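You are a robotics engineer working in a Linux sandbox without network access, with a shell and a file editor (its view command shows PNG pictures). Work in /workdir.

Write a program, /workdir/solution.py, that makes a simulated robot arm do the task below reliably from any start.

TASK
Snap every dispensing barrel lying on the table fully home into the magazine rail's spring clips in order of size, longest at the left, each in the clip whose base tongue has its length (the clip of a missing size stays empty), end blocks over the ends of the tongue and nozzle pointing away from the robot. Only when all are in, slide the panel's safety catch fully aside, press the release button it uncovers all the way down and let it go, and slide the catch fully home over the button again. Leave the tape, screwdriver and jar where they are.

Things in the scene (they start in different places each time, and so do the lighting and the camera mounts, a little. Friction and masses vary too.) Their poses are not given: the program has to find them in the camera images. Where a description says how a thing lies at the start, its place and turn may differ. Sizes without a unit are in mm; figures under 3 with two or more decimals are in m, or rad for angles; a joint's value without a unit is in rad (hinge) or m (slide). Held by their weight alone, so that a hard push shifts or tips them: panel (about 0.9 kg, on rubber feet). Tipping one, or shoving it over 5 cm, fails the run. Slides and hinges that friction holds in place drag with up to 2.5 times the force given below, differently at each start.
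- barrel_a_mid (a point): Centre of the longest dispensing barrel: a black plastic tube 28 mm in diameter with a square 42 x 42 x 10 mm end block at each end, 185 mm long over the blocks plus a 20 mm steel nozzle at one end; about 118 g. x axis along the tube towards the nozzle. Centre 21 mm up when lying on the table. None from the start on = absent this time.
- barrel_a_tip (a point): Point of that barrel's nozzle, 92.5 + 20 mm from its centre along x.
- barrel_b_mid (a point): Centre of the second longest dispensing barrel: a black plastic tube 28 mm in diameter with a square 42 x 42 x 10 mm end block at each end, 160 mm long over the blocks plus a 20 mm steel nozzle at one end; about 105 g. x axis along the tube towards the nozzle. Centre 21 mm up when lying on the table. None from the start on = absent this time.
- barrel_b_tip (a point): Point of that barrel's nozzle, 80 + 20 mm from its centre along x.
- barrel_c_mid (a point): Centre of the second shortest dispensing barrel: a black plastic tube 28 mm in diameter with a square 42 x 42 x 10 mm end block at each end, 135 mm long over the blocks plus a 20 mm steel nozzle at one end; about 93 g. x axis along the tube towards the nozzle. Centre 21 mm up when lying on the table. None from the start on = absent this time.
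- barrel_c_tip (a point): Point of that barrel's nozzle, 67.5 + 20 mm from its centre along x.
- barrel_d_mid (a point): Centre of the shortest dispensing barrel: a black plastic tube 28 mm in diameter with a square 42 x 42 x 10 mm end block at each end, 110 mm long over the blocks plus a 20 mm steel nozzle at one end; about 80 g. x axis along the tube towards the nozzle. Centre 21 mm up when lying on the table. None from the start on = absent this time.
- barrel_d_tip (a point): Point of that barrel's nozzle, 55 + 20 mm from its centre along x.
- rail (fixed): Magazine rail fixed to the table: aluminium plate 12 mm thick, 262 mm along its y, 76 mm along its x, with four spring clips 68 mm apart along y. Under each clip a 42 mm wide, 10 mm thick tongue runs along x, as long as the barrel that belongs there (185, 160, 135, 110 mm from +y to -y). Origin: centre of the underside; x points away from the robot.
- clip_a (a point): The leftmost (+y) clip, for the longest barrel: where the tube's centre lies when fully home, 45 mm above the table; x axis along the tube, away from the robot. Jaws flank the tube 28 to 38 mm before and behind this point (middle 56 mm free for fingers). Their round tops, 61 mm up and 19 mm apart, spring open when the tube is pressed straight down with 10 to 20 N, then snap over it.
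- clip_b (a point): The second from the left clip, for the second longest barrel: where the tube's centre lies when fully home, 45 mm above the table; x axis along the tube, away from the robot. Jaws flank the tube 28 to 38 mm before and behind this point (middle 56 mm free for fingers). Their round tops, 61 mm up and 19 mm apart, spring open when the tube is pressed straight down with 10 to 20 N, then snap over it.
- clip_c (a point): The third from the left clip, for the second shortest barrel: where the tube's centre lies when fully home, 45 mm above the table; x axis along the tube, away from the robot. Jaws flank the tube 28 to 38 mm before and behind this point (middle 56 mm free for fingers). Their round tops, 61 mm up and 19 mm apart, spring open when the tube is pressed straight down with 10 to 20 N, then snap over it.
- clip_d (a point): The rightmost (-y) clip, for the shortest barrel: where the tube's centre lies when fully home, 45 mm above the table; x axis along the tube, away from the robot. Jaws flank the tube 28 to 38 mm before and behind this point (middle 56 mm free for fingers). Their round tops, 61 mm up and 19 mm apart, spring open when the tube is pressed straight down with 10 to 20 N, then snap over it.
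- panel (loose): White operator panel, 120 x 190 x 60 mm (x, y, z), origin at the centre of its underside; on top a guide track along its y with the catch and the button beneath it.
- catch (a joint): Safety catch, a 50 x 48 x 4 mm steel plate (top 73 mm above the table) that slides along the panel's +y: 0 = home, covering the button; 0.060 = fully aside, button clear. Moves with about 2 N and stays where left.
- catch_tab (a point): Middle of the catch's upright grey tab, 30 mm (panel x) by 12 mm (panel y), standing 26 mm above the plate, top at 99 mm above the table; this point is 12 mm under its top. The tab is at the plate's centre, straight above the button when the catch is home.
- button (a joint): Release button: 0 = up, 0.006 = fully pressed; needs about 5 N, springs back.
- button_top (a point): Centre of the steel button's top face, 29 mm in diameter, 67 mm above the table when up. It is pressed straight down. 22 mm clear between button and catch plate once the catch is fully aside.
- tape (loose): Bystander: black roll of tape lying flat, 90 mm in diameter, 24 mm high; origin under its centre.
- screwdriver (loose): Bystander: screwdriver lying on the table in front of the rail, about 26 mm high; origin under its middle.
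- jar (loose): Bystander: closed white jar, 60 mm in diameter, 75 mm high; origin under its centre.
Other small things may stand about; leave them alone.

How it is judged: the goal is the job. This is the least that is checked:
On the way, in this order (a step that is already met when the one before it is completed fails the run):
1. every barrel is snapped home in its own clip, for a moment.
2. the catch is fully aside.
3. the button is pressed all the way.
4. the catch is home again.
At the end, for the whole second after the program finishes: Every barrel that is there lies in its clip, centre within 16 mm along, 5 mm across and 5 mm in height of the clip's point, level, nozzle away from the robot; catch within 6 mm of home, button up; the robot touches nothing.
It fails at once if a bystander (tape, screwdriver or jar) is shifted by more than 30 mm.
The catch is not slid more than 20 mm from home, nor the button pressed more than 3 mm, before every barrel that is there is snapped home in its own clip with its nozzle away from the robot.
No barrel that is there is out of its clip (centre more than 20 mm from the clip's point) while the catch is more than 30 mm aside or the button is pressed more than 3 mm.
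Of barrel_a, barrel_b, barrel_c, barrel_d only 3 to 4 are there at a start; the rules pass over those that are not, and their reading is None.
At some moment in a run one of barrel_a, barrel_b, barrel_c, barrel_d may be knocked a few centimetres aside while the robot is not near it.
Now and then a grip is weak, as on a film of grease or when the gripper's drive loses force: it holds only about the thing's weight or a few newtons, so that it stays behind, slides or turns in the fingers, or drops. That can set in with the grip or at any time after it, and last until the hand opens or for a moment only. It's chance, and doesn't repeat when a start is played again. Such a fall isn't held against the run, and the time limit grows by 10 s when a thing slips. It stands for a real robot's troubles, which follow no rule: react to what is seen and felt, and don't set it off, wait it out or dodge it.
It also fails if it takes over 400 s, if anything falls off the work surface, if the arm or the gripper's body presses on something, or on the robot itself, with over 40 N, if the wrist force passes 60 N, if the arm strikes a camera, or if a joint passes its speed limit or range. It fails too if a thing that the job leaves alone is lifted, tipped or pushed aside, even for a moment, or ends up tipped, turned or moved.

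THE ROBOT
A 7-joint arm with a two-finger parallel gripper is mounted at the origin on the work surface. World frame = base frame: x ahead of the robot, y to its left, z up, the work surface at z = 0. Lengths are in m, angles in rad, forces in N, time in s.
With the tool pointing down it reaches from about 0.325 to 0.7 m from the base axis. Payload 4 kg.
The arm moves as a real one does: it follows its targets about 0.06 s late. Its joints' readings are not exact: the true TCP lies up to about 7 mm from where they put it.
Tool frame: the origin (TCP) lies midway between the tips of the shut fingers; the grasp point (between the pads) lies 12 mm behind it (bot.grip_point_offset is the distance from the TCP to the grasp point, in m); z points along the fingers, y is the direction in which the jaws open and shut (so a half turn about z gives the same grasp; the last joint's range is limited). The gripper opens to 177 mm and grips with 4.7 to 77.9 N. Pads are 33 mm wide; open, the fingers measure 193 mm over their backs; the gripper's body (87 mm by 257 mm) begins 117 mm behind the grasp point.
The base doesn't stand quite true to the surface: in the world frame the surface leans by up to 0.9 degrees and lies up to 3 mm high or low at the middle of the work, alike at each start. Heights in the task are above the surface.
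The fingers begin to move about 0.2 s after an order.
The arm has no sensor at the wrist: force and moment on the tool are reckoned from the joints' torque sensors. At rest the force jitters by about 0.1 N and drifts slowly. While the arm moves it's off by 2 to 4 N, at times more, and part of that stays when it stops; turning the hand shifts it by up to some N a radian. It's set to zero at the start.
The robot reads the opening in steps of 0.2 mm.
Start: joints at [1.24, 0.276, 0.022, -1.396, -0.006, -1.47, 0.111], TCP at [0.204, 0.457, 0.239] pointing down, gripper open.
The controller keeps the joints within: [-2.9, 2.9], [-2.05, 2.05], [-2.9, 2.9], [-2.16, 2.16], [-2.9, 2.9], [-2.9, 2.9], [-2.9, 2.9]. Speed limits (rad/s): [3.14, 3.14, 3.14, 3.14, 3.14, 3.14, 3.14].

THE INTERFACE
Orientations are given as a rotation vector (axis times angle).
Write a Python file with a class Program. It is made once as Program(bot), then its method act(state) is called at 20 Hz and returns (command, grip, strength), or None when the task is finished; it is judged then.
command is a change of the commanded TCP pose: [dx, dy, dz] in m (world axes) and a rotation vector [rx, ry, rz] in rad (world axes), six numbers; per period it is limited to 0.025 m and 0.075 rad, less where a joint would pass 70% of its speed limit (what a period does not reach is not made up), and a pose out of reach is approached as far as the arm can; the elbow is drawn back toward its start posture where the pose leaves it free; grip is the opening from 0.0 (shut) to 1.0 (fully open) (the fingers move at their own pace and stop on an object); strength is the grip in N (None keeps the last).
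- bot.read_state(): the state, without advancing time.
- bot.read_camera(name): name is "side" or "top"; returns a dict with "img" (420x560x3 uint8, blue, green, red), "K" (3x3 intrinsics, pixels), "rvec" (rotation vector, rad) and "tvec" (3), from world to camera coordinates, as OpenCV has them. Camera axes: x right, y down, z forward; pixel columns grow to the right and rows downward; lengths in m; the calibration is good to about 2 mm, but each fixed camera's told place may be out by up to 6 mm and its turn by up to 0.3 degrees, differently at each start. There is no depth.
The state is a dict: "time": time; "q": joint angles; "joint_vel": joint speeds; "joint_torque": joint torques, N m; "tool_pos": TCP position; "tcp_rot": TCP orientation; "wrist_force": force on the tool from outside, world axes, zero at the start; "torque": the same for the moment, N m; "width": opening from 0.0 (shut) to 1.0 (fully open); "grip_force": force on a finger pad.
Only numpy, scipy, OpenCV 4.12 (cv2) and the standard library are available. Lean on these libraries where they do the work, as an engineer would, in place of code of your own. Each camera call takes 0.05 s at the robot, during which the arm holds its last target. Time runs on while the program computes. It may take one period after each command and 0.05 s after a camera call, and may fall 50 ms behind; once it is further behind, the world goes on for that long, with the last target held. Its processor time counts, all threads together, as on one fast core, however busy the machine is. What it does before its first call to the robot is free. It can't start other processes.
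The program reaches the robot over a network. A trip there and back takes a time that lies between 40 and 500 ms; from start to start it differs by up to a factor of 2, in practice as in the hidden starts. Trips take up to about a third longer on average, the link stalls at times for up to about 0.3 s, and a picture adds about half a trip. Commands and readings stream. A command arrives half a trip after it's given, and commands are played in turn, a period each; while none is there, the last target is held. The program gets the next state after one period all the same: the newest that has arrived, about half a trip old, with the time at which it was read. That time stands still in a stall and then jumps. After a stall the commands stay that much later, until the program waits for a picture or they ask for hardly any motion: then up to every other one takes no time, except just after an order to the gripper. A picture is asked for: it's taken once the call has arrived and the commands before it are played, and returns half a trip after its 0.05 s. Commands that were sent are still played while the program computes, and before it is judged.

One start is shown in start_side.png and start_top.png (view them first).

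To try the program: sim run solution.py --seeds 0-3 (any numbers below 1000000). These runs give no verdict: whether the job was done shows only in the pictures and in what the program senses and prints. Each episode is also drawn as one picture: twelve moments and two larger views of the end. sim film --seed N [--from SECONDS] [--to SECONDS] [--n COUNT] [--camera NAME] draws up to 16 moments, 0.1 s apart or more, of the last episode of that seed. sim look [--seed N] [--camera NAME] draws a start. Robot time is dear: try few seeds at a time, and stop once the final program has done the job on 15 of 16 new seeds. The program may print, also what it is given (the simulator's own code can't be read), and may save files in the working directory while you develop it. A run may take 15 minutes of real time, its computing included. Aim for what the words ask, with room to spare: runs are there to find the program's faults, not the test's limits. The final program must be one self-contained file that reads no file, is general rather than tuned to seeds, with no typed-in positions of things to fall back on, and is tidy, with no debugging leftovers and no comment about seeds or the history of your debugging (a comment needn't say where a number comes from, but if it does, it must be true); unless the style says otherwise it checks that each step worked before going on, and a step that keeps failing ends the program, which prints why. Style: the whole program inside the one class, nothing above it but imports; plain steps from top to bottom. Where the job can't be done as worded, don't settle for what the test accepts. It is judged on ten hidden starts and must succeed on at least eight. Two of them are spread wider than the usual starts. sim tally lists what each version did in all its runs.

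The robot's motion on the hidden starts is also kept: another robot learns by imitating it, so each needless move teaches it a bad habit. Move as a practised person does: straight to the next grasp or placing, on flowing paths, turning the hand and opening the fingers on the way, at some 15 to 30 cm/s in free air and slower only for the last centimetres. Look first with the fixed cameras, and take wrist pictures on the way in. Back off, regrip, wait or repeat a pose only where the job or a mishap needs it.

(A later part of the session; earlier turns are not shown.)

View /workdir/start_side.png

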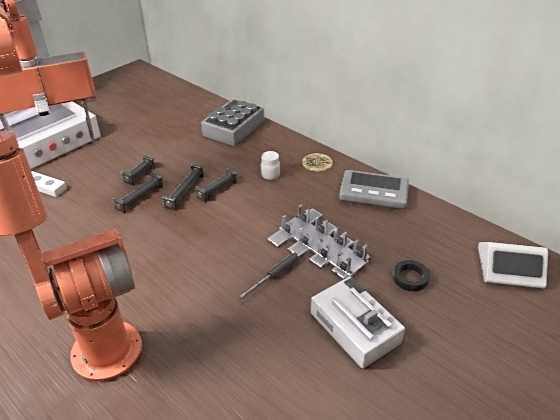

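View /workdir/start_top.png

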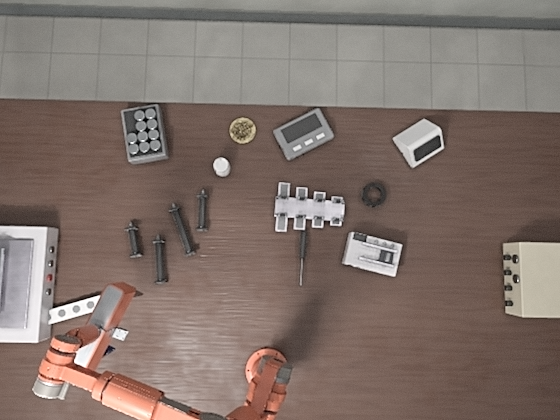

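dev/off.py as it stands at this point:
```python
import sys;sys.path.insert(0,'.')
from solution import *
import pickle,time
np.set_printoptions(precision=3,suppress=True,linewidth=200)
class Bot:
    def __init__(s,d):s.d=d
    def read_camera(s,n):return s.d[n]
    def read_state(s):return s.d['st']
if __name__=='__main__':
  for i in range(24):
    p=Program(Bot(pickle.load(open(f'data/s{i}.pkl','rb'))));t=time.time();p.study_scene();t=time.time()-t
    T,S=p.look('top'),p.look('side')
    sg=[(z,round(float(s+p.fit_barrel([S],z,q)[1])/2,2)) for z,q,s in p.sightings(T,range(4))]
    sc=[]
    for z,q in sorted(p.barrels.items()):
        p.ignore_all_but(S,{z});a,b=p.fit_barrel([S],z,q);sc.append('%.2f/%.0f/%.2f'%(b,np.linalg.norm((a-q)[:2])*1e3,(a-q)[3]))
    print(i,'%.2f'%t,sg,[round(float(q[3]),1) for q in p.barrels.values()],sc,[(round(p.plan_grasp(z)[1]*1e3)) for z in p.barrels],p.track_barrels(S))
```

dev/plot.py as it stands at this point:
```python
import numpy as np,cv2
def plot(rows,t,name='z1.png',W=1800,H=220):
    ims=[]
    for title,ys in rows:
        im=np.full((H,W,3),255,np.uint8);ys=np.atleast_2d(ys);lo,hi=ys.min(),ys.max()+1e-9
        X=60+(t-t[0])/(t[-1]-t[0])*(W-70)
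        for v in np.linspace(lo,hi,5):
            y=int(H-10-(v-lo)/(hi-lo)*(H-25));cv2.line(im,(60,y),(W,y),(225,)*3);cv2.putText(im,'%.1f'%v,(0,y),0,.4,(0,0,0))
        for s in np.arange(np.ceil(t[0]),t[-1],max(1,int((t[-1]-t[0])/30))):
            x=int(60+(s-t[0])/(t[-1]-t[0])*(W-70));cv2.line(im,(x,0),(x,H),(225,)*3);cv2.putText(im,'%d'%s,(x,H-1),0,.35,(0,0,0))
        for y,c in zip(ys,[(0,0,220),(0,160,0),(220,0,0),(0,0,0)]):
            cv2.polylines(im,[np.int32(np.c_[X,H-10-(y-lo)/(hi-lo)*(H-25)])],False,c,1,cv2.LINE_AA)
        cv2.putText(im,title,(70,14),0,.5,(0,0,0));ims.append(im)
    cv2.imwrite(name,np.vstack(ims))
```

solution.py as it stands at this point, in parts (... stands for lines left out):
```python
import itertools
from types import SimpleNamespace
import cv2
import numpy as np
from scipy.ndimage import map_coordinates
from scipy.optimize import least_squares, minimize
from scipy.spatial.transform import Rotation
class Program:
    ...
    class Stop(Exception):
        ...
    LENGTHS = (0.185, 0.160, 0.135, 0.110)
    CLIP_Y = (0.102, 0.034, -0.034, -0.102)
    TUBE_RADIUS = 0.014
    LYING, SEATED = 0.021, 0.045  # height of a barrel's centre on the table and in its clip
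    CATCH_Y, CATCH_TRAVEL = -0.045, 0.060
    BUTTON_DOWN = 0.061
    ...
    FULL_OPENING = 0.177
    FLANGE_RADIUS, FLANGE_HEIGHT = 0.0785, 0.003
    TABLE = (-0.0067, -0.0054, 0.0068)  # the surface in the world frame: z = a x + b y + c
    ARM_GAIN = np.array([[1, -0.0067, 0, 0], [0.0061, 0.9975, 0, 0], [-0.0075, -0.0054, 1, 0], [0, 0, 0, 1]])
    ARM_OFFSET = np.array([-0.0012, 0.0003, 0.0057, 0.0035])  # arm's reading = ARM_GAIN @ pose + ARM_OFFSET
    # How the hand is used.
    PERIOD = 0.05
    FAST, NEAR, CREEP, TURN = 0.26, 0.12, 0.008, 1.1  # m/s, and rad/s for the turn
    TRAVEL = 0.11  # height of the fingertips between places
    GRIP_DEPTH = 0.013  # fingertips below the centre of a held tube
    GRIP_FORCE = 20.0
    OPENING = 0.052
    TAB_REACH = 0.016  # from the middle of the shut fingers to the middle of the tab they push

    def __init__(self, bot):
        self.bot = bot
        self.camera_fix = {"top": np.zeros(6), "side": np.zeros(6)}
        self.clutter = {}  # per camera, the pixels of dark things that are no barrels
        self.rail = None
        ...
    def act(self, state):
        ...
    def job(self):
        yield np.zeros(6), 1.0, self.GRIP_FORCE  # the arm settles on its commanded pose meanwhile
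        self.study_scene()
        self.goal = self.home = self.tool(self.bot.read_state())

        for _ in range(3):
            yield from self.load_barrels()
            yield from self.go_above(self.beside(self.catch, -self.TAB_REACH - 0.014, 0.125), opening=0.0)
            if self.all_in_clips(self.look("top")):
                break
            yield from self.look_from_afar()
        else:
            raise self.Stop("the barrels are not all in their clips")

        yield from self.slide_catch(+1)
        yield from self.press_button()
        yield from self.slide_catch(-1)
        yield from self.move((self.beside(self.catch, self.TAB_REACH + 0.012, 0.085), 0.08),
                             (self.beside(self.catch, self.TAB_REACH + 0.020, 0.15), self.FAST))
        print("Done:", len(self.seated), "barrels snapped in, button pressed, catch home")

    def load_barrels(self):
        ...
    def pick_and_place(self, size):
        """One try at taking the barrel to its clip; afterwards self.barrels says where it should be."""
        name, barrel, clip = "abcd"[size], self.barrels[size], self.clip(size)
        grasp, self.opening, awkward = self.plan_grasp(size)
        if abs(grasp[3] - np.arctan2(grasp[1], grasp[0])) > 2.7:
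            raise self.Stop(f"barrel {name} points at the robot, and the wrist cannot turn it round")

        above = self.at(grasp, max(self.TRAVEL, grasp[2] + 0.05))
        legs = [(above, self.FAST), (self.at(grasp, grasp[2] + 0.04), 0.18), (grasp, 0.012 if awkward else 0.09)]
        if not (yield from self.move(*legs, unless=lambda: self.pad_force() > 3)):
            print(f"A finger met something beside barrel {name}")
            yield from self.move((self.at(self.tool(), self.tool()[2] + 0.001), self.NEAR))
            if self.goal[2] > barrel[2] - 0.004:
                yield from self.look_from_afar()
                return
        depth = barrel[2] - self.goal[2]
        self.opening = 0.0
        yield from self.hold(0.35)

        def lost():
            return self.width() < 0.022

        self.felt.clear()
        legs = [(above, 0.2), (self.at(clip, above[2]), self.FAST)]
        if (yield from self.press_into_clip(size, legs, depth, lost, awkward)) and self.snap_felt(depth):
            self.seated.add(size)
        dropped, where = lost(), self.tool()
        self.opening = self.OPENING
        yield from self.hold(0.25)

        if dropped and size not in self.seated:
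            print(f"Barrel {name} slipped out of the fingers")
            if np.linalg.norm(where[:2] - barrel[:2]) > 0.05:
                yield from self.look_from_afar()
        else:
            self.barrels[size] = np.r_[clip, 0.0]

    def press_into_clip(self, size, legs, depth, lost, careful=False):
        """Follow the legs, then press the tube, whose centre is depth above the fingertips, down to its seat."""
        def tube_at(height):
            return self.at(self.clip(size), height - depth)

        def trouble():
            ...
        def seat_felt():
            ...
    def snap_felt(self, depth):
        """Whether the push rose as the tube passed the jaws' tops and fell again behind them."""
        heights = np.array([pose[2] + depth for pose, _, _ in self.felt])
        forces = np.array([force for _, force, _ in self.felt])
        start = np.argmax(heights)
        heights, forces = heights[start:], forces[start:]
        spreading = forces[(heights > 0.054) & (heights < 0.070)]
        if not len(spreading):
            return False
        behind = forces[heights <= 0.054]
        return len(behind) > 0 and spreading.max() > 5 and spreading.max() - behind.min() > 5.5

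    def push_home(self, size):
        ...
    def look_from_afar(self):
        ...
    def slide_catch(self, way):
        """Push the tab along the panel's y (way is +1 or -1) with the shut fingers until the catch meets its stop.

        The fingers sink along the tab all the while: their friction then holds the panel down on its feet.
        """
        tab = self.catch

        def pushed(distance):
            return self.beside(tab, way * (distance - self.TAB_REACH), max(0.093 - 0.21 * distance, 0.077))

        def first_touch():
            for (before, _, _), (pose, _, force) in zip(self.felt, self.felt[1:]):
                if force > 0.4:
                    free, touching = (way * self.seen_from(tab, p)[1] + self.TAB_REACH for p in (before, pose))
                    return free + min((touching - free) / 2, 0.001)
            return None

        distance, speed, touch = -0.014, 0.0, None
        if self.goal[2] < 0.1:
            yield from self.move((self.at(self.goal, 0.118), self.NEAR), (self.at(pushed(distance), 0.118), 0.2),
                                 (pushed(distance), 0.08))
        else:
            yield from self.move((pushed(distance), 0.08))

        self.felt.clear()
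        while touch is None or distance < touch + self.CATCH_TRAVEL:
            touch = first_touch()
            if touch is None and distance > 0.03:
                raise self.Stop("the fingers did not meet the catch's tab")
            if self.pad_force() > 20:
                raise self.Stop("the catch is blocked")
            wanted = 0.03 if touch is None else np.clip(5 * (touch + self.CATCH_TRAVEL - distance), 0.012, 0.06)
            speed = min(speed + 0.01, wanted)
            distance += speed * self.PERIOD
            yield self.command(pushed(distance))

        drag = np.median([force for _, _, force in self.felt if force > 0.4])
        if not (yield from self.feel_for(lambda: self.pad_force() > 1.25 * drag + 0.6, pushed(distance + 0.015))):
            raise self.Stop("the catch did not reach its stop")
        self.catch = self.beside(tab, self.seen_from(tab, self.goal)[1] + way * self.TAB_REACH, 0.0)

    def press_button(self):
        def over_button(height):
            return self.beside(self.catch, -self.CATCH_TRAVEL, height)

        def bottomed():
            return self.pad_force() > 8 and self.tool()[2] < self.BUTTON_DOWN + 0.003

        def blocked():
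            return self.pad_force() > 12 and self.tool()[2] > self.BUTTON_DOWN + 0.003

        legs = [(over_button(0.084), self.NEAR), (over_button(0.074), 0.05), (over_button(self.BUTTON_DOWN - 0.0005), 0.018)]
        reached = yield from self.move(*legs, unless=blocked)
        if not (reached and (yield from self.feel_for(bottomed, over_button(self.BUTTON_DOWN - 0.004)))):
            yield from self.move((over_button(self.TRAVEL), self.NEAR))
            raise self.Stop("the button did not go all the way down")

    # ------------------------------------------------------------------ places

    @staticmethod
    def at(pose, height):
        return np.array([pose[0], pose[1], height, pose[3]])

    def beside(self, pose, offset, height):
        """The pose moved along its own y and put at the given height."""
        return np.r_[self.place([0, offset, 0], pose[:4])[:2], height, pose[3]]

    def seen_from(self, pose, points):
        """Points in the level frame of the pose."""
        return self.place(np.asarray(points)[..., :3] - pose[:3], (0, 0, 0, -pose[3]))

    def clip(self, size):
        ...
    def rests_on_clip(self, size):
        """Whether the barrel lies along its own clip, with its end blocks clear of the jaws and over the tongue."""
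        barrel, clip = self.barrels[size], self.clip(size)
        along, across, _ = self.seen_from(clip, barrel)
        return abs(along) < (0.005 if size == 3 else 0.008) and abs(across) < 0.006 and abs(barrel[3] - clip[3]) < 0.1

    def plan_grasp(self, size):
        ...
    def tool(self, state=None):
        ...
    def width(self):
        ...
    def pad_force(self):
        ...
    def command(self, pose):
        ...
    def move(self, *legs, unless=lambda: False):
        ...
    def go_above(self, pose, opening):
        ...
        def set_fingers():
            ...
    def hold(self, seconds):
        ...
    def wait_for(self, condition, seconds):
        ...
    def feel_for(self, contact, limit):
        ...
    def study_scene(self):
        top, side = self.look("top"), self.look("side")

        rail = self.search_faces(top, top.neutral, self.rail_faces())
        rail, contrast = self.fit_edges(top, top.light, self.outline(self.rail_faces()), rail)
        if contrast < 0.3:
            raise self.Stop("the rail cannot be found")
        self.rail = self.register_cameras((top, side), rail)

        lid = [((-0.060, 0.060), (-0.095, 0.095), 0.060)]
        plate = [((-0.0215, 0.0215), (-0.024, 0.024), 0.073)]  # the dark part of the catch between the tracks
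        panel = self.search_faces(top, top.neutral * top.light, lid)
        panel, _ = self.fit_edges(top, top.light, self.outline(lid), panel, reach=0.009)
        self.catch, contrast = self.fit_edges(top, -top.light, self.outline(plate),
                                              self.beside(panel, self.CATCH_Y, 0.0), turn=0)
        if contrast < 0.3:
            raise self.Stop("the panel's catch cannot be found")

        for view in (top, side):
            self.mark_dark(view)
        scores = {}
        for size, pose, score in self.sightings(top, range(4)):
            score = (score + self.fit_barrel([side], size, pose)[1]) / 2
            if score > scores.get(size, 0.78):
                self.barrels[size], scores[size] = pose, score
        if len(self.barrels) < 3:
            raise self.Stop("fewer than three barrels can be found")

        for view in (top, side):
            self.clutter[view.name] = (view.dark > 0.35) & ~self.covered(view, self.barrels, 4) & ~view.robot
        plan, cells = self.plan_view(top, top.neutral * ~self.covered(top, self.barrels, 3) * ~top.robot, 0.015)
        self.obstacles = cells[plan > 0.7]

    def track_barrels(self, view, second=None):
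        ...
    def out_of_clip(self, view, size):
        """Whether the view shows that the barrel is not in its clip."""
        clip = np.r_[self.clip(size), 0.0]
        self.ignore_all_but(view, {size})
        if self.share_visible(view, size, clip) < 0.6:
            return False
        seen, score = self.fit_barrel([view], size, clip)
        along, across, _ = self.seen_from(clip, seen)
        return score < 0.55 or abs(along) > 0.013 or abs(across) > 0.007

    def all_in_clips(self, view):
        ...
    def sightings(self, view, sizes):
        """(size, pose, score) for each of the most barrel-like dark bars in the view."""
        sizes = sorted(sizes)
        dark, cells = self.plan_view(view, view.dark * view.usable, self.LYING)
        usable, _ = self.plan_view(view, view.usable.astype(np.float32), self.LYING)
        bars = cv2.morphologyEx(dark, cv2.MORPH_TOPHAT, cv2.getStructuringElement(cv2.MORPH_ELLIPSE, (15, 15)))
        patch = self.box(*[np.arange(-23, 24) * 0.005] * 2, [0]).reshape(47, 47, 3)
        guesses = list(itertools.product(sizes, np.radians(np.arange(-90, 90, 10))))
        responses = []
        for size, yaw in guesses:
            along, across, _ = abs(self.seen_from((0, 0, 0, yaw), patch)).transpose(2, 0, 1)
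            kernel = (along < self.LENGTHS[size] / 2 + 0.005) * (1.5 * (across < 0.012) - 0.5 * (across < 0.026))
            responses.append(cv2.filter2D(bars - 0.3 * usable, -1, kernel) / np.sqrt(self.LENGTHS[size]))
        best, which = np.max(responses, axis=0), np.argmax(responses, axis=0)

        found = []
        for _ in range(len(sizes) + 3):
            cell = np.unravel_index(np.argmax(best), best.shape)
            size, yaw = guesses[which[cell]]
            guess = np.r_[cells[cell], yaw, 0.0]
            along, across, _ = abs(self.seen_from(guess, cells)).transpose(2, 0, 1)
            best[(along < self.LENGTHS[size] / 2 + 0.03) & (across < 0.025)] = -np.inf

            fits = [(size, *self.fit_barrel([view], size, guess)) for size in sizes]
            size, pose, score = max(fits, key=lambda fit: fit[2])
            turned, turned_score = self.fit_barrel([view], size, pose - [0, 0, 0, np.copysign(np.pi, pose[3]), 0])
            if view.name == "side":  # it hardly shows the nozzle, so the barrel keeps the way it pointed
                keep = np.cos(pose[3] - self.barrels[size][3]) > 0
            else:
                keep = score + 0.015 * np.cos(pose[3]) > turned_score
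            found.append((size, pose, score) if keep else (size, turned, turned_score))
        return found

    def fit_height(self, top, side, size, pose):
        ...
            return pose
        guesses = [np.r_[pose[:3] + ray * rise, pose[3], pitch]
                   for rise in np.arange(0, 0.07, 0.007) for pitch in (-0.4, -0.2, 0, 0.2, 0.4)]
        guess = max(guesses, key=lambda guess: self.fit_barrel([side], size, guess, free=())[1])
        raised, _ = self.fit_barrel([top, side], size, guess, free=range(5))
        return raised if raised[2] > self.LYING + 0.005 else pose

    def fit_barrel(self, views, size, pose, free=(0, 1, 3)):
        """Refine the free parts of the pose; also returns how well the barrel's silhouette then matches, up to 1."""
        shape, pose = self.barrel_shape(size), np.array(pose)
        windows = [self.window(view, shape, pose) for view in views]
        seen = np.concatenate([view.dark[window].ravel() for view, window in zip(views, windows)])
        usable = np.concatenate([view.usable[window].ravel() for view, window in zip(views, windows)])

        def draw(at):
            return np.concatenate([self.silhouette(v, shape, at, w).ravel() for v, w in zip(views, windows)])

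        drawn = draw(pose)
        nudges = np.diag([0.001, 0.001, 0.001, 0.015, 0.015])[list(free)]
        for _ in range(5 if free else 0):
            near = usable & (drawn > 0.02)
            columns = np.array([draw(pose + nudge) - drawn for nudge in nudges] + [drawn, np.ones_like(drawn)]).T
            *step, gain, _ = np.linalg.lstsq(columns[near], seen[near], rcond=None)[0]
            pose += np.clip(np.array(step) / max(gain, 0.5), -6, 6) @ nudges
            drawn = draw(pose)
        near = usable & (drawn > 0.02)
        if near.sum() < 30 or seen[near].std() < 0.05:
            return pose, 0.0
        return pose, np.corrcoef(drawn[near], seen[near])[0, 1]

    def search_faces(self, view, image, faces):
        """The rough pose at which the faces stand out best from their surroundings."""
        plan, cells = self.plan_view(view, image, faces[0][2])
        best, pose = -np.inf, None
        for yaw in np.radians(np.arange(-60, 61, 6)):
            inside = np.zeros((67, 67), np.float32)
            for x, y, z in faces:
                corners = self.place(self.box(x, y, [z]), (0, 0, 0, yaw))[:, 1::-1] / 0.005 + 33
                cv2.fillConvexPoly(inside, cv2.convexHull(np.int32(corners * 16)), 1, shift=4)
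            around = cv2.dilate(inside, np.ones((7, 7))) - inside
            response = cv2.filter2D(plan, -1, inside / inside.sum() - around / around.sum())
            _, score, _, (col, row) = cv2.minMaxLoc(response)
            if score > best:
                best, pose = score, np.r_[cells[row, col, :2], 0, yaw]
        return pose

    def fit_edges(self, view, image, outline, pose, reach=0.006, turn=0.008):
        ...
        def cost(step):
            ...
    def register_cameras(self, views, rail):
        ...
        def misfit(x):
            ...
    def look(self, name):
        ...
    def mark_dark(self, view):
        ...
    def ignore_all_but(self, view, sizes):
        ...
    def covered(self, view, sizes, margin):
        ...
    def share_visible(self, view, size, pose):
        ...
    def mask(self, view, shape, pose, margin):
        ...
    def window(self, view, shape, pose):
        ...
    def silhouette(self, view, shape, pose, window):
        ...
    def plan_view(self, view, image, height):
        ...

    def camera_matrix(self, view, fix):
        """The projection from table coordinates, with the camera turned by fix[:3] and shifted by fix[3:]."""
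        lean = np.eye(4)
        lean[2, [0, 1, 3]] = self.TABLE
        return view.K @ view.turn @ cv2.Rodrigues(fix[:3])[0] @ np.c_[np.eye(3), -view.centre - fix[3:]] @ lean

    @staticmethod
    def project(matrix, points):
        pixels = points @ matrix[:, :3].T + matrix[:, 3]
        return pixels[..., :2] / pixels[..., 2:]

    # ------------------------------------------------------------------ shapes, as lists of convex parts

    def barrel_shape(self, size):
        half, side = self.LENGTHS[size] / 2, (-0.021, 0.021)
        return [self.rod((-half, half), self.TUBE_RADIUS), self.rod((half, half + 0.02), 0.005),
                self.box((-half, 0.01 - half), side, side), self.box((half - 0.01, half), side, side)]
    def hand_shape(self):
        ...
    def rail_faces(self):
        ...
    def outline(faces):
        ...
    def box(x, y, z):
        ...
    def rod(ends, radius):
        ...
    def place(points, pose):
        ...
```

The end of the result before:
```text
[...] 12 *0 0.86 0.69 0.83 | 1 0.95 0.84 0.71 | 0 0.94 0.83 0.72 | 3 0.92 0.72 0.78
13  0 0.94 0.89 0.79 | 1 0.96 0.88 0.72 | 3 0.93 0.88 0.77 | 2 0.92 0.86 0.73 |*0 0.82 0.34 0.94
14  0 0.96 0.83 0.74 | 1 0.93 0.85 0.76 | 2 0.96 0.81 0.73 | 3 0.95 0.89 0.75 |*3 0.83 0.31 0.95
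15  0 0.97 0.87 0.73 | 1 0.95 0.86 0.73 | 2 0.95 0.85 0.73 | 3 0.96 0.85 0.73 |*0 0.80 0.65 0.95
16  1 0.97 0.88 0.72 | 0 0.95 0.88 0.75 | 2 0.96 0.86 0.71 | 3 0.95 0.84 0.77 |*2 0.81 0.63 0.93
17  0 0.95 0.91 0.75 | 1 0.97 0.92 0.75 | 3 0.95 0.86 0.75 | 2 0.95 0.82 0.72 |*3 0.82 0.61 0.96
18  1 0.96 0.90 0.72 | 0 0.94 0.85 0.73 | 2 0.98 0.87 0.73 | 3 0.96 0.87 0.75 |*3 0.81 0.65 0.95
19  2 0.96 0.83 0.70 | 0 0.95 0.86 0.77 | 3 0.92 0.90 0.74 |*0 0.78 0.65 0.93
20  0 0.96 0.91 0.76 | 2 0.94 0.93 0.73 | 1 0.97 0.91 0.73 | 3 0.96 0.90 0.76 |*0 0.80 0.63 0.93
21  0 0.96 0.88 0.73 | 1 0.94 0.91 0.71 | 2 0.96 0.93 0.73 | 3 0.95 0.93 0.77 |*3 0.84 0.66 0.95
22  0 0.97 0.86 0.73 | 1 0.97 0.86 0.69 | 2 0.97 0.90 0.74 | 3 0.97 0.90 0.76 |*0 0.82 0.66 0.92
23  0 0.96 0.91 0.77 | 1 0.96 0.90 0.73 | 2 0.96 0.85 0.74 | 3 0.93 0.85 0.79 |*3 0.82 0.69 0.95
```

```bash
cd /workdir; python3 - <<'E'
import cv2,numpy as np,time
from scipy.signal import fftconvolve
a=np.random.rand(146,280).astype('f4');k=np.random.rand(47,47).astype('f4')
def T(n,f):
    t=time.process_time();[f() for _ in range(30)];print(n,(time.process_time()-t)/30*1e3)
T('f2',lambda:cv2.filter2D(a,-1,k));T('mt',lambda:cv2.matchTemplate(np.pad(a,23),k,cv2.TM_CCORR));T('fft',lambda:fftconvolve(a,k,'same'))
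cv2.setNumThreads(1);T('f2',lambda:cv2.filter2D(a,-1,k))
E
```

```text
f2 16.276006066666667
mt 1.0880719333333344
fft 1.1667627666666662
f2 15.833311333333343
```

```bash
cd /workdir; python3 - <<'E'
s=open('solution.py').read()
def R(a,b,n=1):
    global s
    assert s.count(a)>=1,a
    s=s.replace(a,b)
R("responses.append(cv2.filter2D(bars - 0.3 * usable, -1, kernel) / np.sqrt(self.LENGTHS[size]))","responses.append(self.correlate(bars - 0.3 * usable, kernel / np.sqrt(self.LENGTHS[size])))")
R("cv2.filter2D(plan, -1, inside / inside.sum() - around / around.sum())","self.correlate(plan, inside / inside.sum() - around / around.sum())")
R('''    @staticmethod
    def project(''','''    @staticmethod
    def correlate(plan, kernel):
        return cv2.matchTemplate(np.pad(np.float32(plan), len(kernel) // 2), np.float32(kernel), cv2.TM_CCORR)

    @staticmethod
    def project(''')
R('''            score = (score + self.fit_barrel([side], size, pose)[1]) / 2
            if score > scores.get(size, 0.78):
                self.barrels[size], scores[size] = pose, score
''','''            if score > scores.get(size, 0.8) and score > self.screwdriver_score(top, size, pose) + 0.07:
                self.barrels[size], scores[size] = pose, score
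''')
R('''    def fit_barrel(self, views, size, pose, free=(0, 1, 3)):
        """Refine the free parts of the pose; also returns how well the barrel's silhouette then matches, up to 1."""
        shape, pose = self.barrel_shape(size), np.array(pose)
''','''    def screwdriver_score(self, view, size, pose):
        """How well a handle with a thin shaft, lying either way round, explains what looks like a barrel."""
        shape = [self.rod((-0.05, 0.05), 0.012), self.rod((0.05, 0.16), 0.004)]
        shift = self.LENGTHS[size] / 2 - 0.05
        guesses = [np.r_[self.place([way * shift, 0, 0], pose), pose[3] + turn, 0] for way, turn in ((-1, 0), (1, np.pi))]
        return max(self.fit_shape([view], shape, guess, (0, 1, 3))[1] for guess in guesses)

    def fit_barrel(self, views, size, pose, free=(0, 1, 3)):
        return self.fit_shape(views, self.barrel_shape(size), pose, free)

    def fit_shape(self, views, shape, pose, free):
        """Refine the free parts of the pose; also returns how well the silhouette then matches, up to 1."""
        pose = np.array(pose)
''')
open('solution.py','w').write(s)
E
python3 dev/off.py | cut -c1-8,130- | head -30
cat > dev/wrap.py <<'E'

_P=Program
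class Spy:
    def __init__(s,bot,p): s.b=bot;s.p=p
    def read_state(s): return s.b.read_state()
    def read_camera(s,n):
        d=s.b.read_camera(n);p=s.p
        import copy
        p.pics.append(dict(name=n,shot=d,st=s.b.read_state(),barrels=copy.deepcopy(p.barrels),seated=set(p.seated),opening=p.opening));return d
class Program(_P):
    def __init__(s,bot):
        super().__init__(Spy(bot,s));s.log=[];s.pics=[]
    def where(s):
        g=s.steps;o=[]
        while g is not None and hasattr(g,'gi_code'): o.append(g.gi_code.co_name);g=g.gi_yieldfrom
        return o
    def fault(s,c): return c
    def snap_felt(s,d):
        r=super().snap_felt(d);h=np.array([p[2]+d for p,_,_ in s.felt]);f=np.array([x[1] for x in s.felt]);k=np.argmax(h);h=h[k:];f=f[k:]
        m=(h>.054)&(h<.07);print('t%.1f snap'%s.state['time'],r,'peak %.1f low %.1f seat %.1f F'%(f[m].max(initial=-9),f[h<=.054].min(initial=99),h[-1]*1e3),s.state['wrist_force'].round(1));return r
    def out_of_clip(s,v,z):
        r=super().out_of_clip(v,z);c=np.r_[s.clip(z),0];q,sc=s.fit_barrel([v],z,c);print('  clip',z,r,'vis %.2f sc %.2f'%(s.share_visible(v,z,c),sc),(s.seen_from(c,q)[:2]*1e3).round(1));return r
    def track_barrels(s,*a):
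        old=dict(s.barrels);r=super().track_barrels(*a)
        for z in old:
            if old[z] is not s.barrels[z]: print('t%.1f moved'%s.state['time'],z,old[z].round(3),s.barrels[z].round(3))
        if r: print('t%.1f lost'%s.state['time'],r)
        return r
    def slide_catch(s,way):
        t=s.catch;yield from super().slide_catch(way)
        f=[(way*s.seen_from(t,p)[1]*1e3+16,g) for p,_,g in s.felt if g>.4];d=np.median([x[1] for x in f])
        print('t%.1f catch touch %.1f drag %.1f stop %.1f end %.1f F %.1f'%(s.state['time'],f[0][0],d,next(x[0] for x in f[5:] if x[1]>1.25*d+.6),way*s.seen_from(t,s.goal)[1]*1e3+16,s.pad_force()))
    def press_button(s):
        yield from super().press_button();print('  button z %.1f F %.1f'%(s.tool()[2]*1e3,s.pad_force()))
    def act(s,st):
        c=super().act(st)
        s.log.append((s.where(),st,None if s.goal is None else s.goal.copy(),s.tool(),s.opening))
        if c is None:
            import pickle,time
            pickle.dump((s.log,s.pics,dict(rail=s.rail,fix=s.camera_fix,clutter=s.clutter)),open('data/run_%d.pkl'%time.time_ns(),'wb'));return None
        return s.fault(c)
E
cat > dev/go.sh <<'E'
#!/bin/bash
# go.sh seeds... ; optional EXTRA file
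cd /workdir; cat solution.py dev/wrap.py $EXTRA > dev/try.py
for s in "$@"; do sim run dev/try.py --seeds $s; f=$(ls data/run_* 2>/dev/null|tail -1); [ -n "$f" ] && mv $f data/${TAG:-r}$s.pkl; done
E
chmod +x dev/go.sh; dev/go.sh 7 0 17
```

```text
0 0.87 [2/0.01', '0.86/2/0.00', '0.80/2/-0.02'] [52, 52, 52, 52] set()
1 0.66 [0.01', '0.91/4/0.03', '0.86/4/0.04'] [52, 52, 52, 52] set()
2 0.66 [/0.00', '0.92/5/-0.00', '0.91/5/-0.01'] [52, 52, 52, 52] set()
3 0.66 [0.01', '0.92/1/0.02', '0.86/4/-0.00'] [52, 52, 52, 52] set()
4 0.66 [', '0.90/5/-0.01'] [52, 52, 52] set()
5 0.65 [0/3/-0.02', '0.90/3/-0.02', '0.89/6/-0.02'] [52, 52, 52, 52] set()
6 0.63 [', '0.89/4/0.01'] [52, 52, 52] set()
7 0.64 [/3/-0.00', '0.91/5/0.01', '0.90/2/0.01'] [52, 52, 52, 52] set()
8 0.64 [3/0.01', '0.89/2/0.02', '0.90/2/-0.00'] [52, 51, 52, 52] set()
9 0.67 [4/0.02', '0.90/5/0.01', '0.91/6/-0.02'] [52, 52, 52, 52] set()
10 0.64 /4/0.01', '0.90/5/-0.01', '0.85/8/0.00'] [52, 52, 52, 52] set()
11 0.62 /5/0.01', '0.87/4/0.00', '0.91/6/-0.04'] [52, 52, 51, 52] set()
12 0.64 2', '0.74/7/0.02'] [51, 52, 52] set()
13 0.68 /0.02', '0.86/1/-0.00', '0.88/2/0.01'] [52, 52, 52, 52] set()
14 0.64 /3/-0.00', '0.84/3/0.00', '0.89/3/-0.01'] [52, 52, 52, 52] set()
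15 0.65 0.03', '0.85/1/0.02', '0.85/3/0.05'] [52, 52, 52, 52] set()
16 0.65 2/0.01', '0.86/3/0.02', '0.84/4/-0.02'] [52, 52, 52, 52] set()
17 0.64 92/2/-0.01', '0.83/2/0.02', '0.86/2/-0.02'] [52, 52, 52, 52] set()
18 0.66 0/4/-0.01', '0.87/5/0.00', '0.87/5/0.03'] [52, 52, 52, 52] set()
19 0.62 04', '0.90/2/0.02'] [52, 52, 52] set()
20 0.66 91/5/0.01', '0.93/2/-0.03', '0.90/1/-0.01'] [52, 52, 52, 52] set()
21 0.68 91/1/0.02', '0.93/4/0.00', '0.93/3/-0.00'] [52, 52, 52, 52] set()
22 0.72 86/2/-0.04', '0.90/3/-0.00', '0.90/4/0.02'] [52, 52, 52, 52] set()
23 0.72 /0.00', '0.86/7/0.03', '0.85/5/0.03'] [52, 52, 50, 52] set()
seed 7: ran (49.5 s, 0.54 s of it while the program computed)
  peaks (forces smoothed over 0.04 s; joint_speed as a share of its limit): {'wrist_N': 16.32, 'joint_speed': 0.34}
  printed:
    t8.6 snap True peak 8.5 low -3.3 seat 45.1 F [ 0.3 -2.1  6.2]
    t15.7 snap True peak 9.1 low -2.3 seat 46.4 F [-2.  -2.2  7.1]
    t24.7 snap True peak 7.7 low -3.2 seat 45.7 F [-1.8 -1.3  6.2]
    t34.8 snap True peak 9.0 low -3.0 seat 46.0 F [-2.8 -1.5  7.1]
      clip 0 False vis 0.85 sc 0.91 [0.6 0.5]
      clip 1 False vis 0.84 sc 0.90 [-2.6  1.5]
      clip 2 False vis 0.84 sc 0.90 [3.3 2.1]
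      clip 3 False vis 0.88 sc 0.88 [0.9 1.4]
    t40.1 catch touch -2.6 drag 3.2 stop 54.9 end 57.5 F 5.0
      button z 61.3 F 8.8
    t47.2 catch touch 6.6 drag 3.3 stop 66.3 end 66.4 F 5.0
    Done: 4 barrels snapped in, button pressed, catch home
seed 7 drawn, picture: /workdir/pics/film_37_7.png
1 run
seed 0: ran (50.78 s, 0.56 s of it while the program computed)
  peaks (forces smoothed over 0.04 s; joint_speed as a share of its limit): {'wrist_N': 24.02, 'joint_speed': 0.22}
  printed:
    t8.8 snap True peak 6.5 low -4.4 seat 45.0 F [1.  2.7 6.8]
    t18.1 snap True peak 5.2 low -5.8 seat 46.5 F [3.  3.  6.4]
    t26.4 snap True peak 8.0 low -2.5 seat 44.7 F [1.6 1.2 6. ]
    t35.6 snap True peak 5.5 low -4.9 seat 46.2 F [-0.5  0.6  9. ]
      clip 0 False vis 0.91 sc 0.95 [-0.1  1. ]
      clip 1 False vis 0.91 sc 0.93 [-0.8  1.4]
      clip 2 False vis 0.89 sc 0.93 [4.8 1.8]
      clip 3 False vis 0.91 sc 0.91 [1.8 1.2]
    t41.2 catch touch 0.7 drag 1.8 stop 57.3 end 60.4 F 2.9
      button z 61.3 F 9.2
    t48.4 catch touch 6.2 drag 1.8 stop 65.6 end 66.3 F 3.5
    Done: 4 barrels snapped in, button pressed, catch home
seed 0 drawn, picture: /workdir/pics/film_38_0.png
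1 run
seed 17: ran (51.48 s, 0.33 s of it while the program computed)
  peaks (forces smoothed over 0.04 s; joint_speed as a share of its limit): {'wrist_N': 17.05, 'joint_speed': 0.25}
  printed:
    t9.4 snap True peak 9.4 low -2.4 seat 44.1 F [1.4 1.2 7.5]
    t16.9 snap True peak 9.5 low -0.9 seat 46.4 F [0.3 1.1 7.1]
    t27.5 snap True peak 10.7 low -1.4 seat 45.9 F [ 1.7 -1.2  6.3]
    t36.7 snap True peak 8.9 low -1.4 seat 46.0 F [ 1.5 -0.   6.9]
      clip 0 False vis 0.83 sc 0.79 [-0.6  5.1]
      clip 1 False vis 0.82 sc 0.77 [1.8 5.3]
      clip 3 False vis 0.84 sc 0.73 [0.3 6.1]
      clip 2 False vis 0.80 sc 0.70 [-1.1  6. ]
    t42.0 catch touch -2.2 drag 3.5 stop 56.4 end 58.0 F 5.0
      button z 61.4 F 8.7
    t49.2 catch touch 5.6 drag 3.4 stop 65.3 end 65.8 F 5.2
    Done: 4 barrels snapped in, button pressed, catch home
seed 17 drawn, picture: /workdir/pics/film_39_17.png
1 run
```

```bash
cd /workdir; cat > dev/rv.py <<'E'
from off import *;from plot import plot
def load(n):
    log,pics,info=pickle.load(open(f'data/{n}.pkl','rb'));return log,pics,info
def replay(info,pc):
    p=Program(Bot({pc['name']:pc['shot'],'st':pc['st']}));p.rail=info['rail'];p.camera_fix=info['fix'];p.clutter=info['clutter'];p.barrels=dict(pc['barrels']);p.seated=set(pc['seated']);p.opening=pc['opening'];return p,p.look(pc['name'])
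def panel(p,v,img,c=None,S=5,r=55):
    c=p.rail[:3] if c is None else c
    u,w=p.project(v.matrix,np.array(c)).astype(int);sl=np.s_[w-r+10:w+r-10,u-r:u+r]
    a=cv2.resize(img[sl],None,fx=S,fy=S,interpolation=2)
    d=cv2.cvtColor(np.uint8(v.dark*255),cv2.COLOR_GRAY2BGR);d[v.robot,2]=120;d[p.clutter[v.name],0]=160
    d=cv2.resize(d[sl],None,fx=S,fy=S,interpolation=0)
    for z,q in p.barrels.items():
        for part in p.barrel_shape(z):
            h=cv2.convexHull(np.int32((p.project(v.matrix,p.place(part,q))-[u-r,w-r+10]+.5)*S));cv2.polylines(a,[h],True,(0,255,0));cv2.polylines(d,[h],True,(0,255,0))
    return np.vstack([a,d])
if __name__=='__main__':
    o=[]
    for n in('r17','r7','r0'):
        log,pics,info=load(n);p,v=replay(info,pics[-1]);o.append(panel(p,v,pics[-1]['shot']['img']))
    cv2.imwrite('z2.png',np.hstack(o))
    log,pics,info=load('r7');t=np.array([l[1]['time'] for l in log]);c=np.array([l[3] for l in log]);k=np.r_[True,np.diff(t)>0];t=t[k];c=c[k]
    plot([('z',c[:,2]*1e3),('v',np.r_[0,np.linalg.norm(np.diff(c[:,:3],axis=0),axis=1)/np.diff(t)]*100),('F',np.array([l[1]['wrist_force'] for l in log])[k].T),('w',np.minimum(60,np.array([l[1]['width'] for l in log])[k]*177))],t)
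E
python3 dev/rv.py
```

View /workdir/z2.png

View /workdir/z1.png

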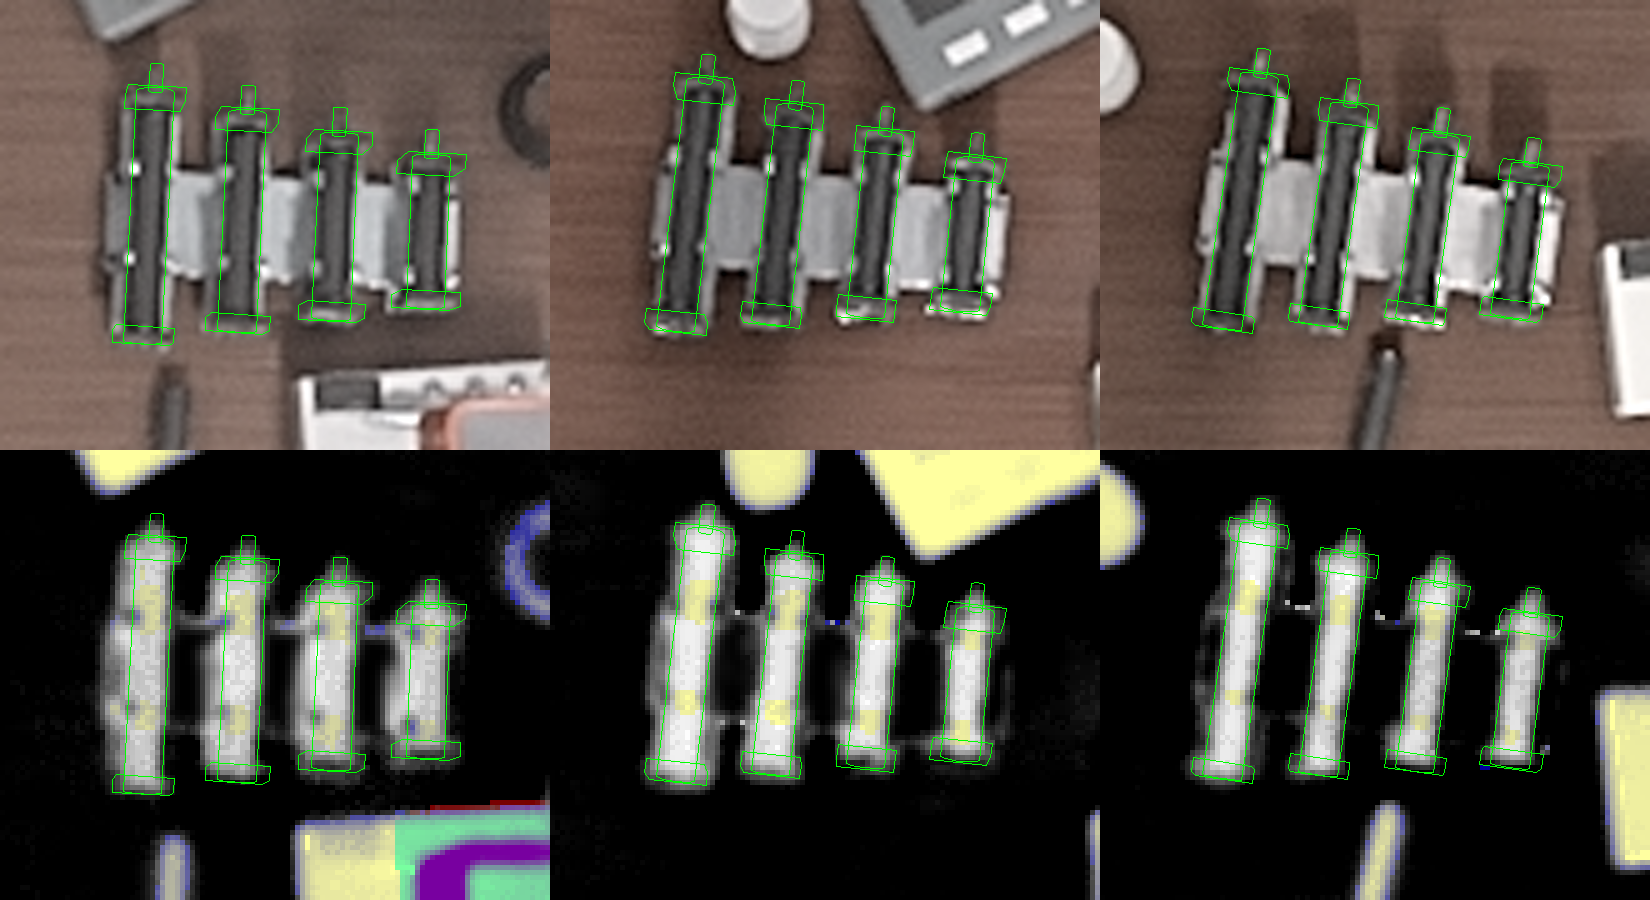

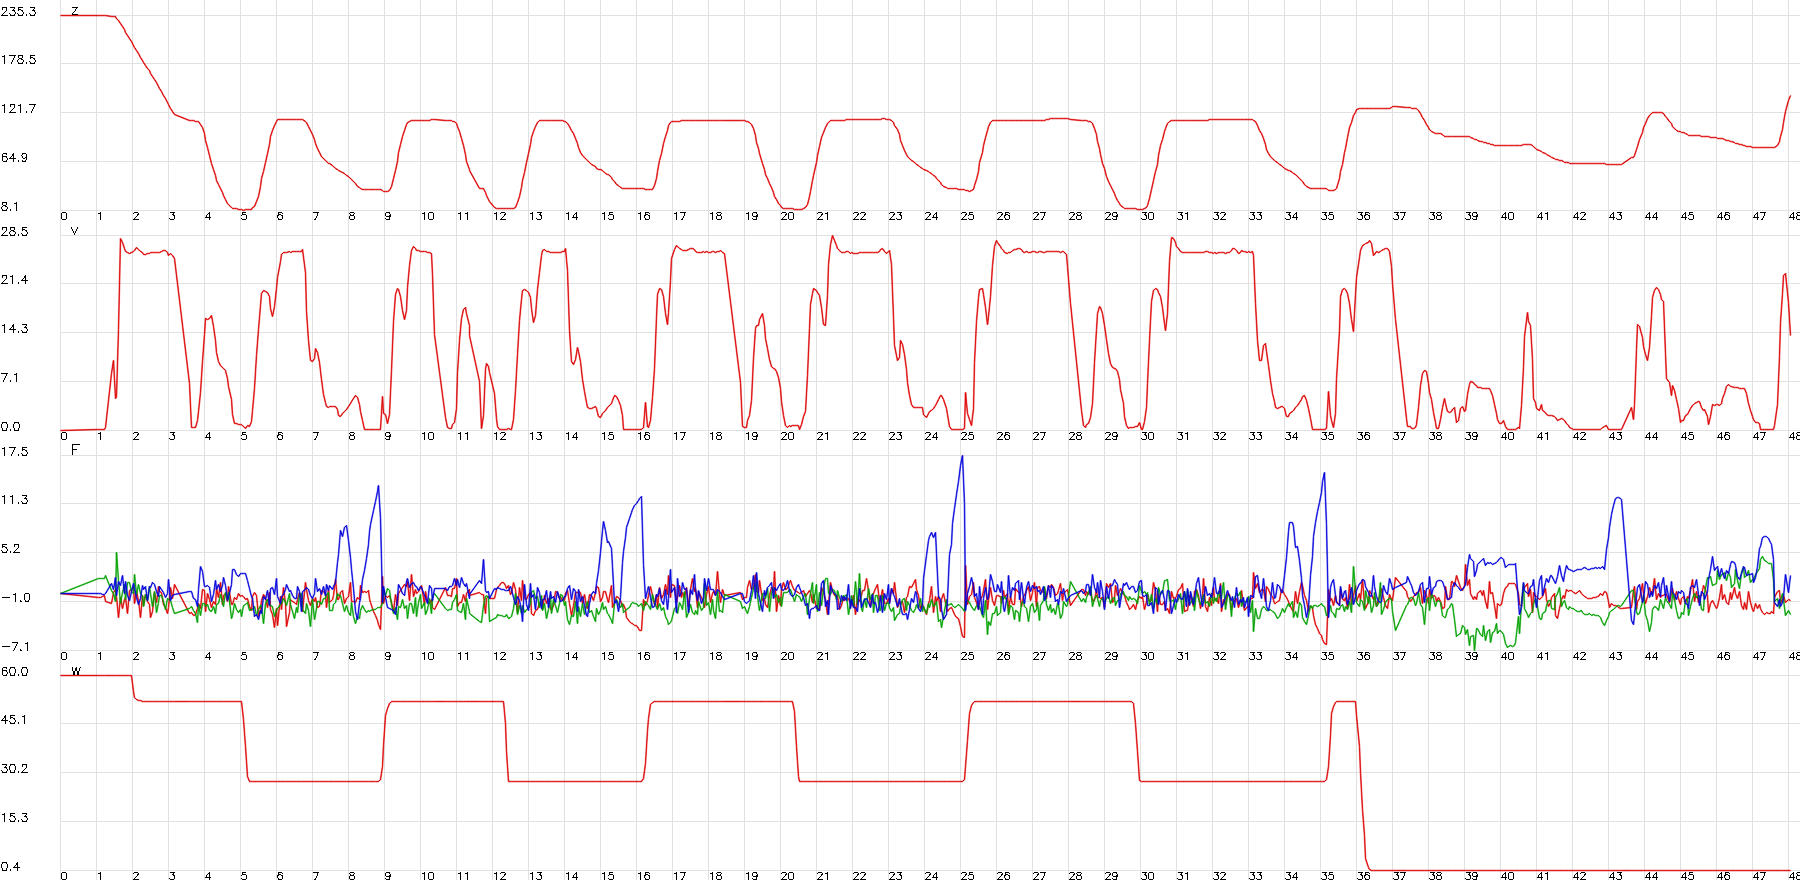

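```bash
cd /workdir; python3 - <<'E'
s=open('solution.py').read()
def R(a,b):
    global s
    assert s.count(a)==1,a
    s=s.replace(a,b)
R("score < 0.55 or abs(along) > 0.013 or abs(across) > 0.007","score < 0.5 or abs(along) > 0.013 or abs(across) > 0.012")
R("abs(across) < 0.006 and","abs(across) < 0.009 and")
R("TAB_REACH = 0.016","TAB_REACH = 0.0145")
R("-self.TAB_REACH - 0.014, 0.125","-self.TAB_REACH - 0.015, 0.125")
R("distance, speed, touch = -0.014,","distance, speed, touch = -0.015,")
R("self.BUTTON_DOWN - 0.0005","self.BUTTON_DOWN - 0.001")
R('''        if not len(spreading):
            return False
        behind = forces[heights <= 0.054]
        return len(behind) > 0 and spreading.max() > 5 and spreading.max() - behind.min() > 5.5''','''        behind = forces[heights <= 0.054]
        return spreading.max(initial=-np.inf) - behind.min(initial=np.inf) > 7''')
open('solution.py','w').write(s)
E
sed -i 's/\*1e3+16/*1e3+14.5/g' dev/wrap.py
cat > dev/inj.py <<'E'

_Q=Program
class Program(_Q):
    cur=None;dropt=0
    def pick_and_place(s,size):
        s.cur=s.PLAN.pop(size,None);s.size=size;s.dropt=0
        if s.cur: print('t%.1f INJECT'%s.state['time'],size,s.cur)
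        yield from super().pick_and_place(size);s.cur=None
    def study_scene(s):
        super().study_scene()
        for z,d in s.KNOCK.items(): print('true',z,s.barrels[z].round(3));s.barrels[z]=s.barrels[z]+d
    def press_into_clip(s,size,legs,depth,*a):
        if s.cur and s.cur[0]=='low': depth+=s.cur[1]
        return (yield from super().press_into_clip(size,legs,depth,*a))
    def fault(s,c):
        if not s.cur or 'press_into_clip' not in s.where(): return c
        k=s.cur[0];d=np.linalg.norm(s.goal[:2]-s.clip(s.size)[:2])
        if k=='weak': return c[0],c[1],4.7
        if k=='stay' and s.dropt<8: s.dropt+=1;return c[0],.045/.177,c[2]
        if k=='drop' and d<s.cur[1] and s.goal[2]<s.cur[2] and s.dropt<8: s.dropt+=1;return c[0],.034/.177,c[2]
        if k=='drop' and 0<s.dropt<8: s.dropt+=1;return c[0],.034/.177,c[2]
        return c
E
mk(){ cat dev/inj.py > dev/i_$1.py; echo "    PLAN=$2;KNOCK=$3" >> dev/i_$1.py; }
mk a "{0:('weak',),1:('low',.009),2:('stay',),3:('drop',.001,.095)}" "{1:[.02,.025,0,.3,0]}"
mk b "{0:('drop',.2,1),1:('drop',.10,1),2:('drop',.12,1),3:('drop',.16,1)}" "{3:[-.02,-.03,0,-.3,0]}"
EXTRA=dev/i_a.py TAG=a dev/go.sh 5; EXTRA=dev/i_b.py TAG=b dev/go.sh 3
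```

```text
seed 5: ran (77.83 s, 0.87 s of it while the program computed)
  peaks (forces smoothed over 0.04 s; joint_speed as a share of its limit): {'wrist_N': 40.26, 'joint_speed': 0.26}
  printed:
    true 1 [ 0.489  0.249  0.021 -0.071  0.   ]
    t2.7 moved 1 [0.509 0.274 0.021 0.229 0.   ] [ 0.49   0.253  0.021 -0.085  0.   ]
    t2.7 INJECT 0 ('weak',)
    Pressing barrel a home with the fingertips
    t16.2 INJECT 1 ('low', 0.009)
    Pressing barrel b home with the fingertips
    t27.6 INJECT 2 ('stay',)
    Barrel c slipped out of the fingers
    t31.3 moved 3 [ 0.609  0.155  0.021 -0.229  0.   ] [ 0.616  0.159  0.021 -0.214  0.   ]
    t36.7 snap True peak 8.1 low -3.5 seat 46.3 F [1.5 2.2 6.9]
    t38.8 INJECT 3 ('drop', 0.001, 0.095)
    Pressing barrel d home with the fingertips
    Standing back to look for the barrels
      clip 0 False vis 0.89 sc 0.89 [-1.2 -2.2]
      clip 1 False vis 0.86 sc 0.91 [ 1.  -1.4]
      clip 2 False vis 0.85 sc 0.91 [-0.7 -0.7]
    t50.7 moved 3 [ 0.552 -0.18   0.045 -0.067  0.   ] [ 0.539 -0.177  0.063 -0.113  0.402]
    Barrel d slipped out of the fingers
    Barrel d slipped out of the fingers
    Barrel d slipped out of the fingers
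    Barrel d slipped out of the fingers
    Stopped: barrel d would not go into its clip
seed 5 drawn, picture: /workdir/pics/film_40_5.png
1 run
seed 3: ran (81.24 s, 3.33 s of it while the program computed)
  peaks (forces smoothed over 0.04 s; joint_speed as a share of its limit): {'wrist_N': 25.25, 'joint_speed': 0.23}
  printed:
    true 3 [0.5   0.094 0.021 0.09  0.   ]
    t3.1 moved 3 [ 0.48   0.064  0.021 -0.21   0.   ] [0.503 0.097 0.021 0.077 0.   ]
    t3.1 INJECT 0 ('drop', 0.2, 1)
    Barrel a slipped out of the fingers
    Standing back to look for the barrels
    t10.6 moved 0 [ 0.474  0.281  0.021 -0.294  0.   ] [0.577 0.01  0.021 0.127 0.   ]
    t10.6 moved 1 [0.4   0.173 0.021 0.164 0.   ] [0.4   0.173 0.021 0.165 0.   ]
    t10.6 moved 2 [0.511 0.452 0.021 0.292 0.   ] [0.511 0.452 0.021 0.301 0.   ]
    t10.6 moved 3 [0.503 0.097 0.021 0.077 0.   ] [0.5   0.095 0.021 0.083 0.   ]
    t23.9 snap True peak 7.3 low -6.8 seat 46.0 F [-1.1  4.7  6.5]
    t26.3 INJECT 1 ('drop', 0.1, 1)
    Barrel b slipped out of the fingers
    Standing back to look for the barrels
      clip 0 False vis 0.89 sc 0.76 [ 3.  -2.2]
    t34.4 moved 1 [0.4   0.173 0.021 0.165 0.   ] [ 0.601 -0.083  0.038  0.089 -0.005]
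    t34.4 moved 2 [0.511 0.452 0.021 0.301 0.   ] [0.511 0.452 0.021 0.299 0.   ]
    t34.4 moved 3 [0.5   0.095 0.021 0.083 0.   ] [0.5   0.095 0.021 0.082 0.   ]
    A finger met something beside barrel b
    Standing back to look for the barrels
      clip 0 False vis 0.75 sc 0.90 [3.  0.3]
    t43.3 moved 1 [ 0.601 -0.083  0.038  0.089 -0.005] [ 0.598 -0.085  0.039  0.079  0.103]
    t43.3 moved 2 [0.511 0.452 0.021 0.299 0.   ] [0.511 0.452 0.021 0.301 0.   ]
    t43.3 moved 3 [0.5   0.095 0.021 0.082 0.   ] [0.48  0.167 0.021 0.087 0.   ]
    A finger met something beside barrel b
    Standing back to look for the barrels
      clip 0 False vis 0.79 sc 0.90 [2.5 0.2]
    t52.1 moved 1 [ 0.598 -0.085  0.039  0.079  0.103] [ 0.602 -0.084  0.041  0.094  0.061]
    t52.1 moved 2 [0.511 0.452 0.021 0.301 0.   ] [0.511 0.452 0.021 0.3   0.   ]
    t52.1 moved 3 [0.48  0.167 0.021 0.087 0.   ] [0.481 0.168 0.021 0.082 0.   ]
    A finger met something beside barrel b
    Standing back to look for the barrels
      clip 0 False vis 0.76 sc 0.90 [2.7 0.4]
    t61.0 moved 1 [ 0.602 -0.084  0.041  0.094  0.061] [ 0.602 -0.084  0.037  0.058  0.037]
    t61.0 moved 2 [0.511 0.452 0.021 0.3   0.   ] [0.511 0.452 0.021 0.297 0.   ]
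    t61.0 moved 3 [0.481 0.168 0.021 0.082 0.   ] [0.48  0.167 0.021 0.087 0.   ]
    A finger met something beside barrel b
    Standing back to look for the barrels
      clip 0 False vis 0.77 sc 0.90 [2.8 0.4]
    t69.8 moved 1 [ 0.602 -0.084  0.037  0.058  0.037] [ 0.603 -0.083  0.036  0.077  0.057]
    t69.8 moved 2 [0.511 0.452 0.021 0.297 0.   ] [0.511 0.452 0.021 0.297 0.   ]
    t69.8 moved 3 [0.48  0.167 0.021 0.087 0.   ] [0.481 0.167 0.021 0.088 0.   ]
    A finger met something beside barrel b
    Standing back to look for the barrels
      clip 0 False vis 0.76 sc 0.90 [2.7 0.6]
    t78.7 moved 1 [ 0.603 -0.083  0.036  0.077  0.057] [ 0.6   -0.085  0.04   0.072  0.113]
    t78.7 moved 2 [0.511 0.452 0.021 0.297 0.   ] [0.511 0.452 0.021 0.299 0.   ]
    t78.7 moved 3 [0.481 0.167 0.021 0.088 0.   ] [0.481 0.167 0.021 0.086 0.   ]
    Stopped: barrel b would not go into its clip
seed 3 drawn, picture: /workdir/pics/film_41_3.png
1 run
```

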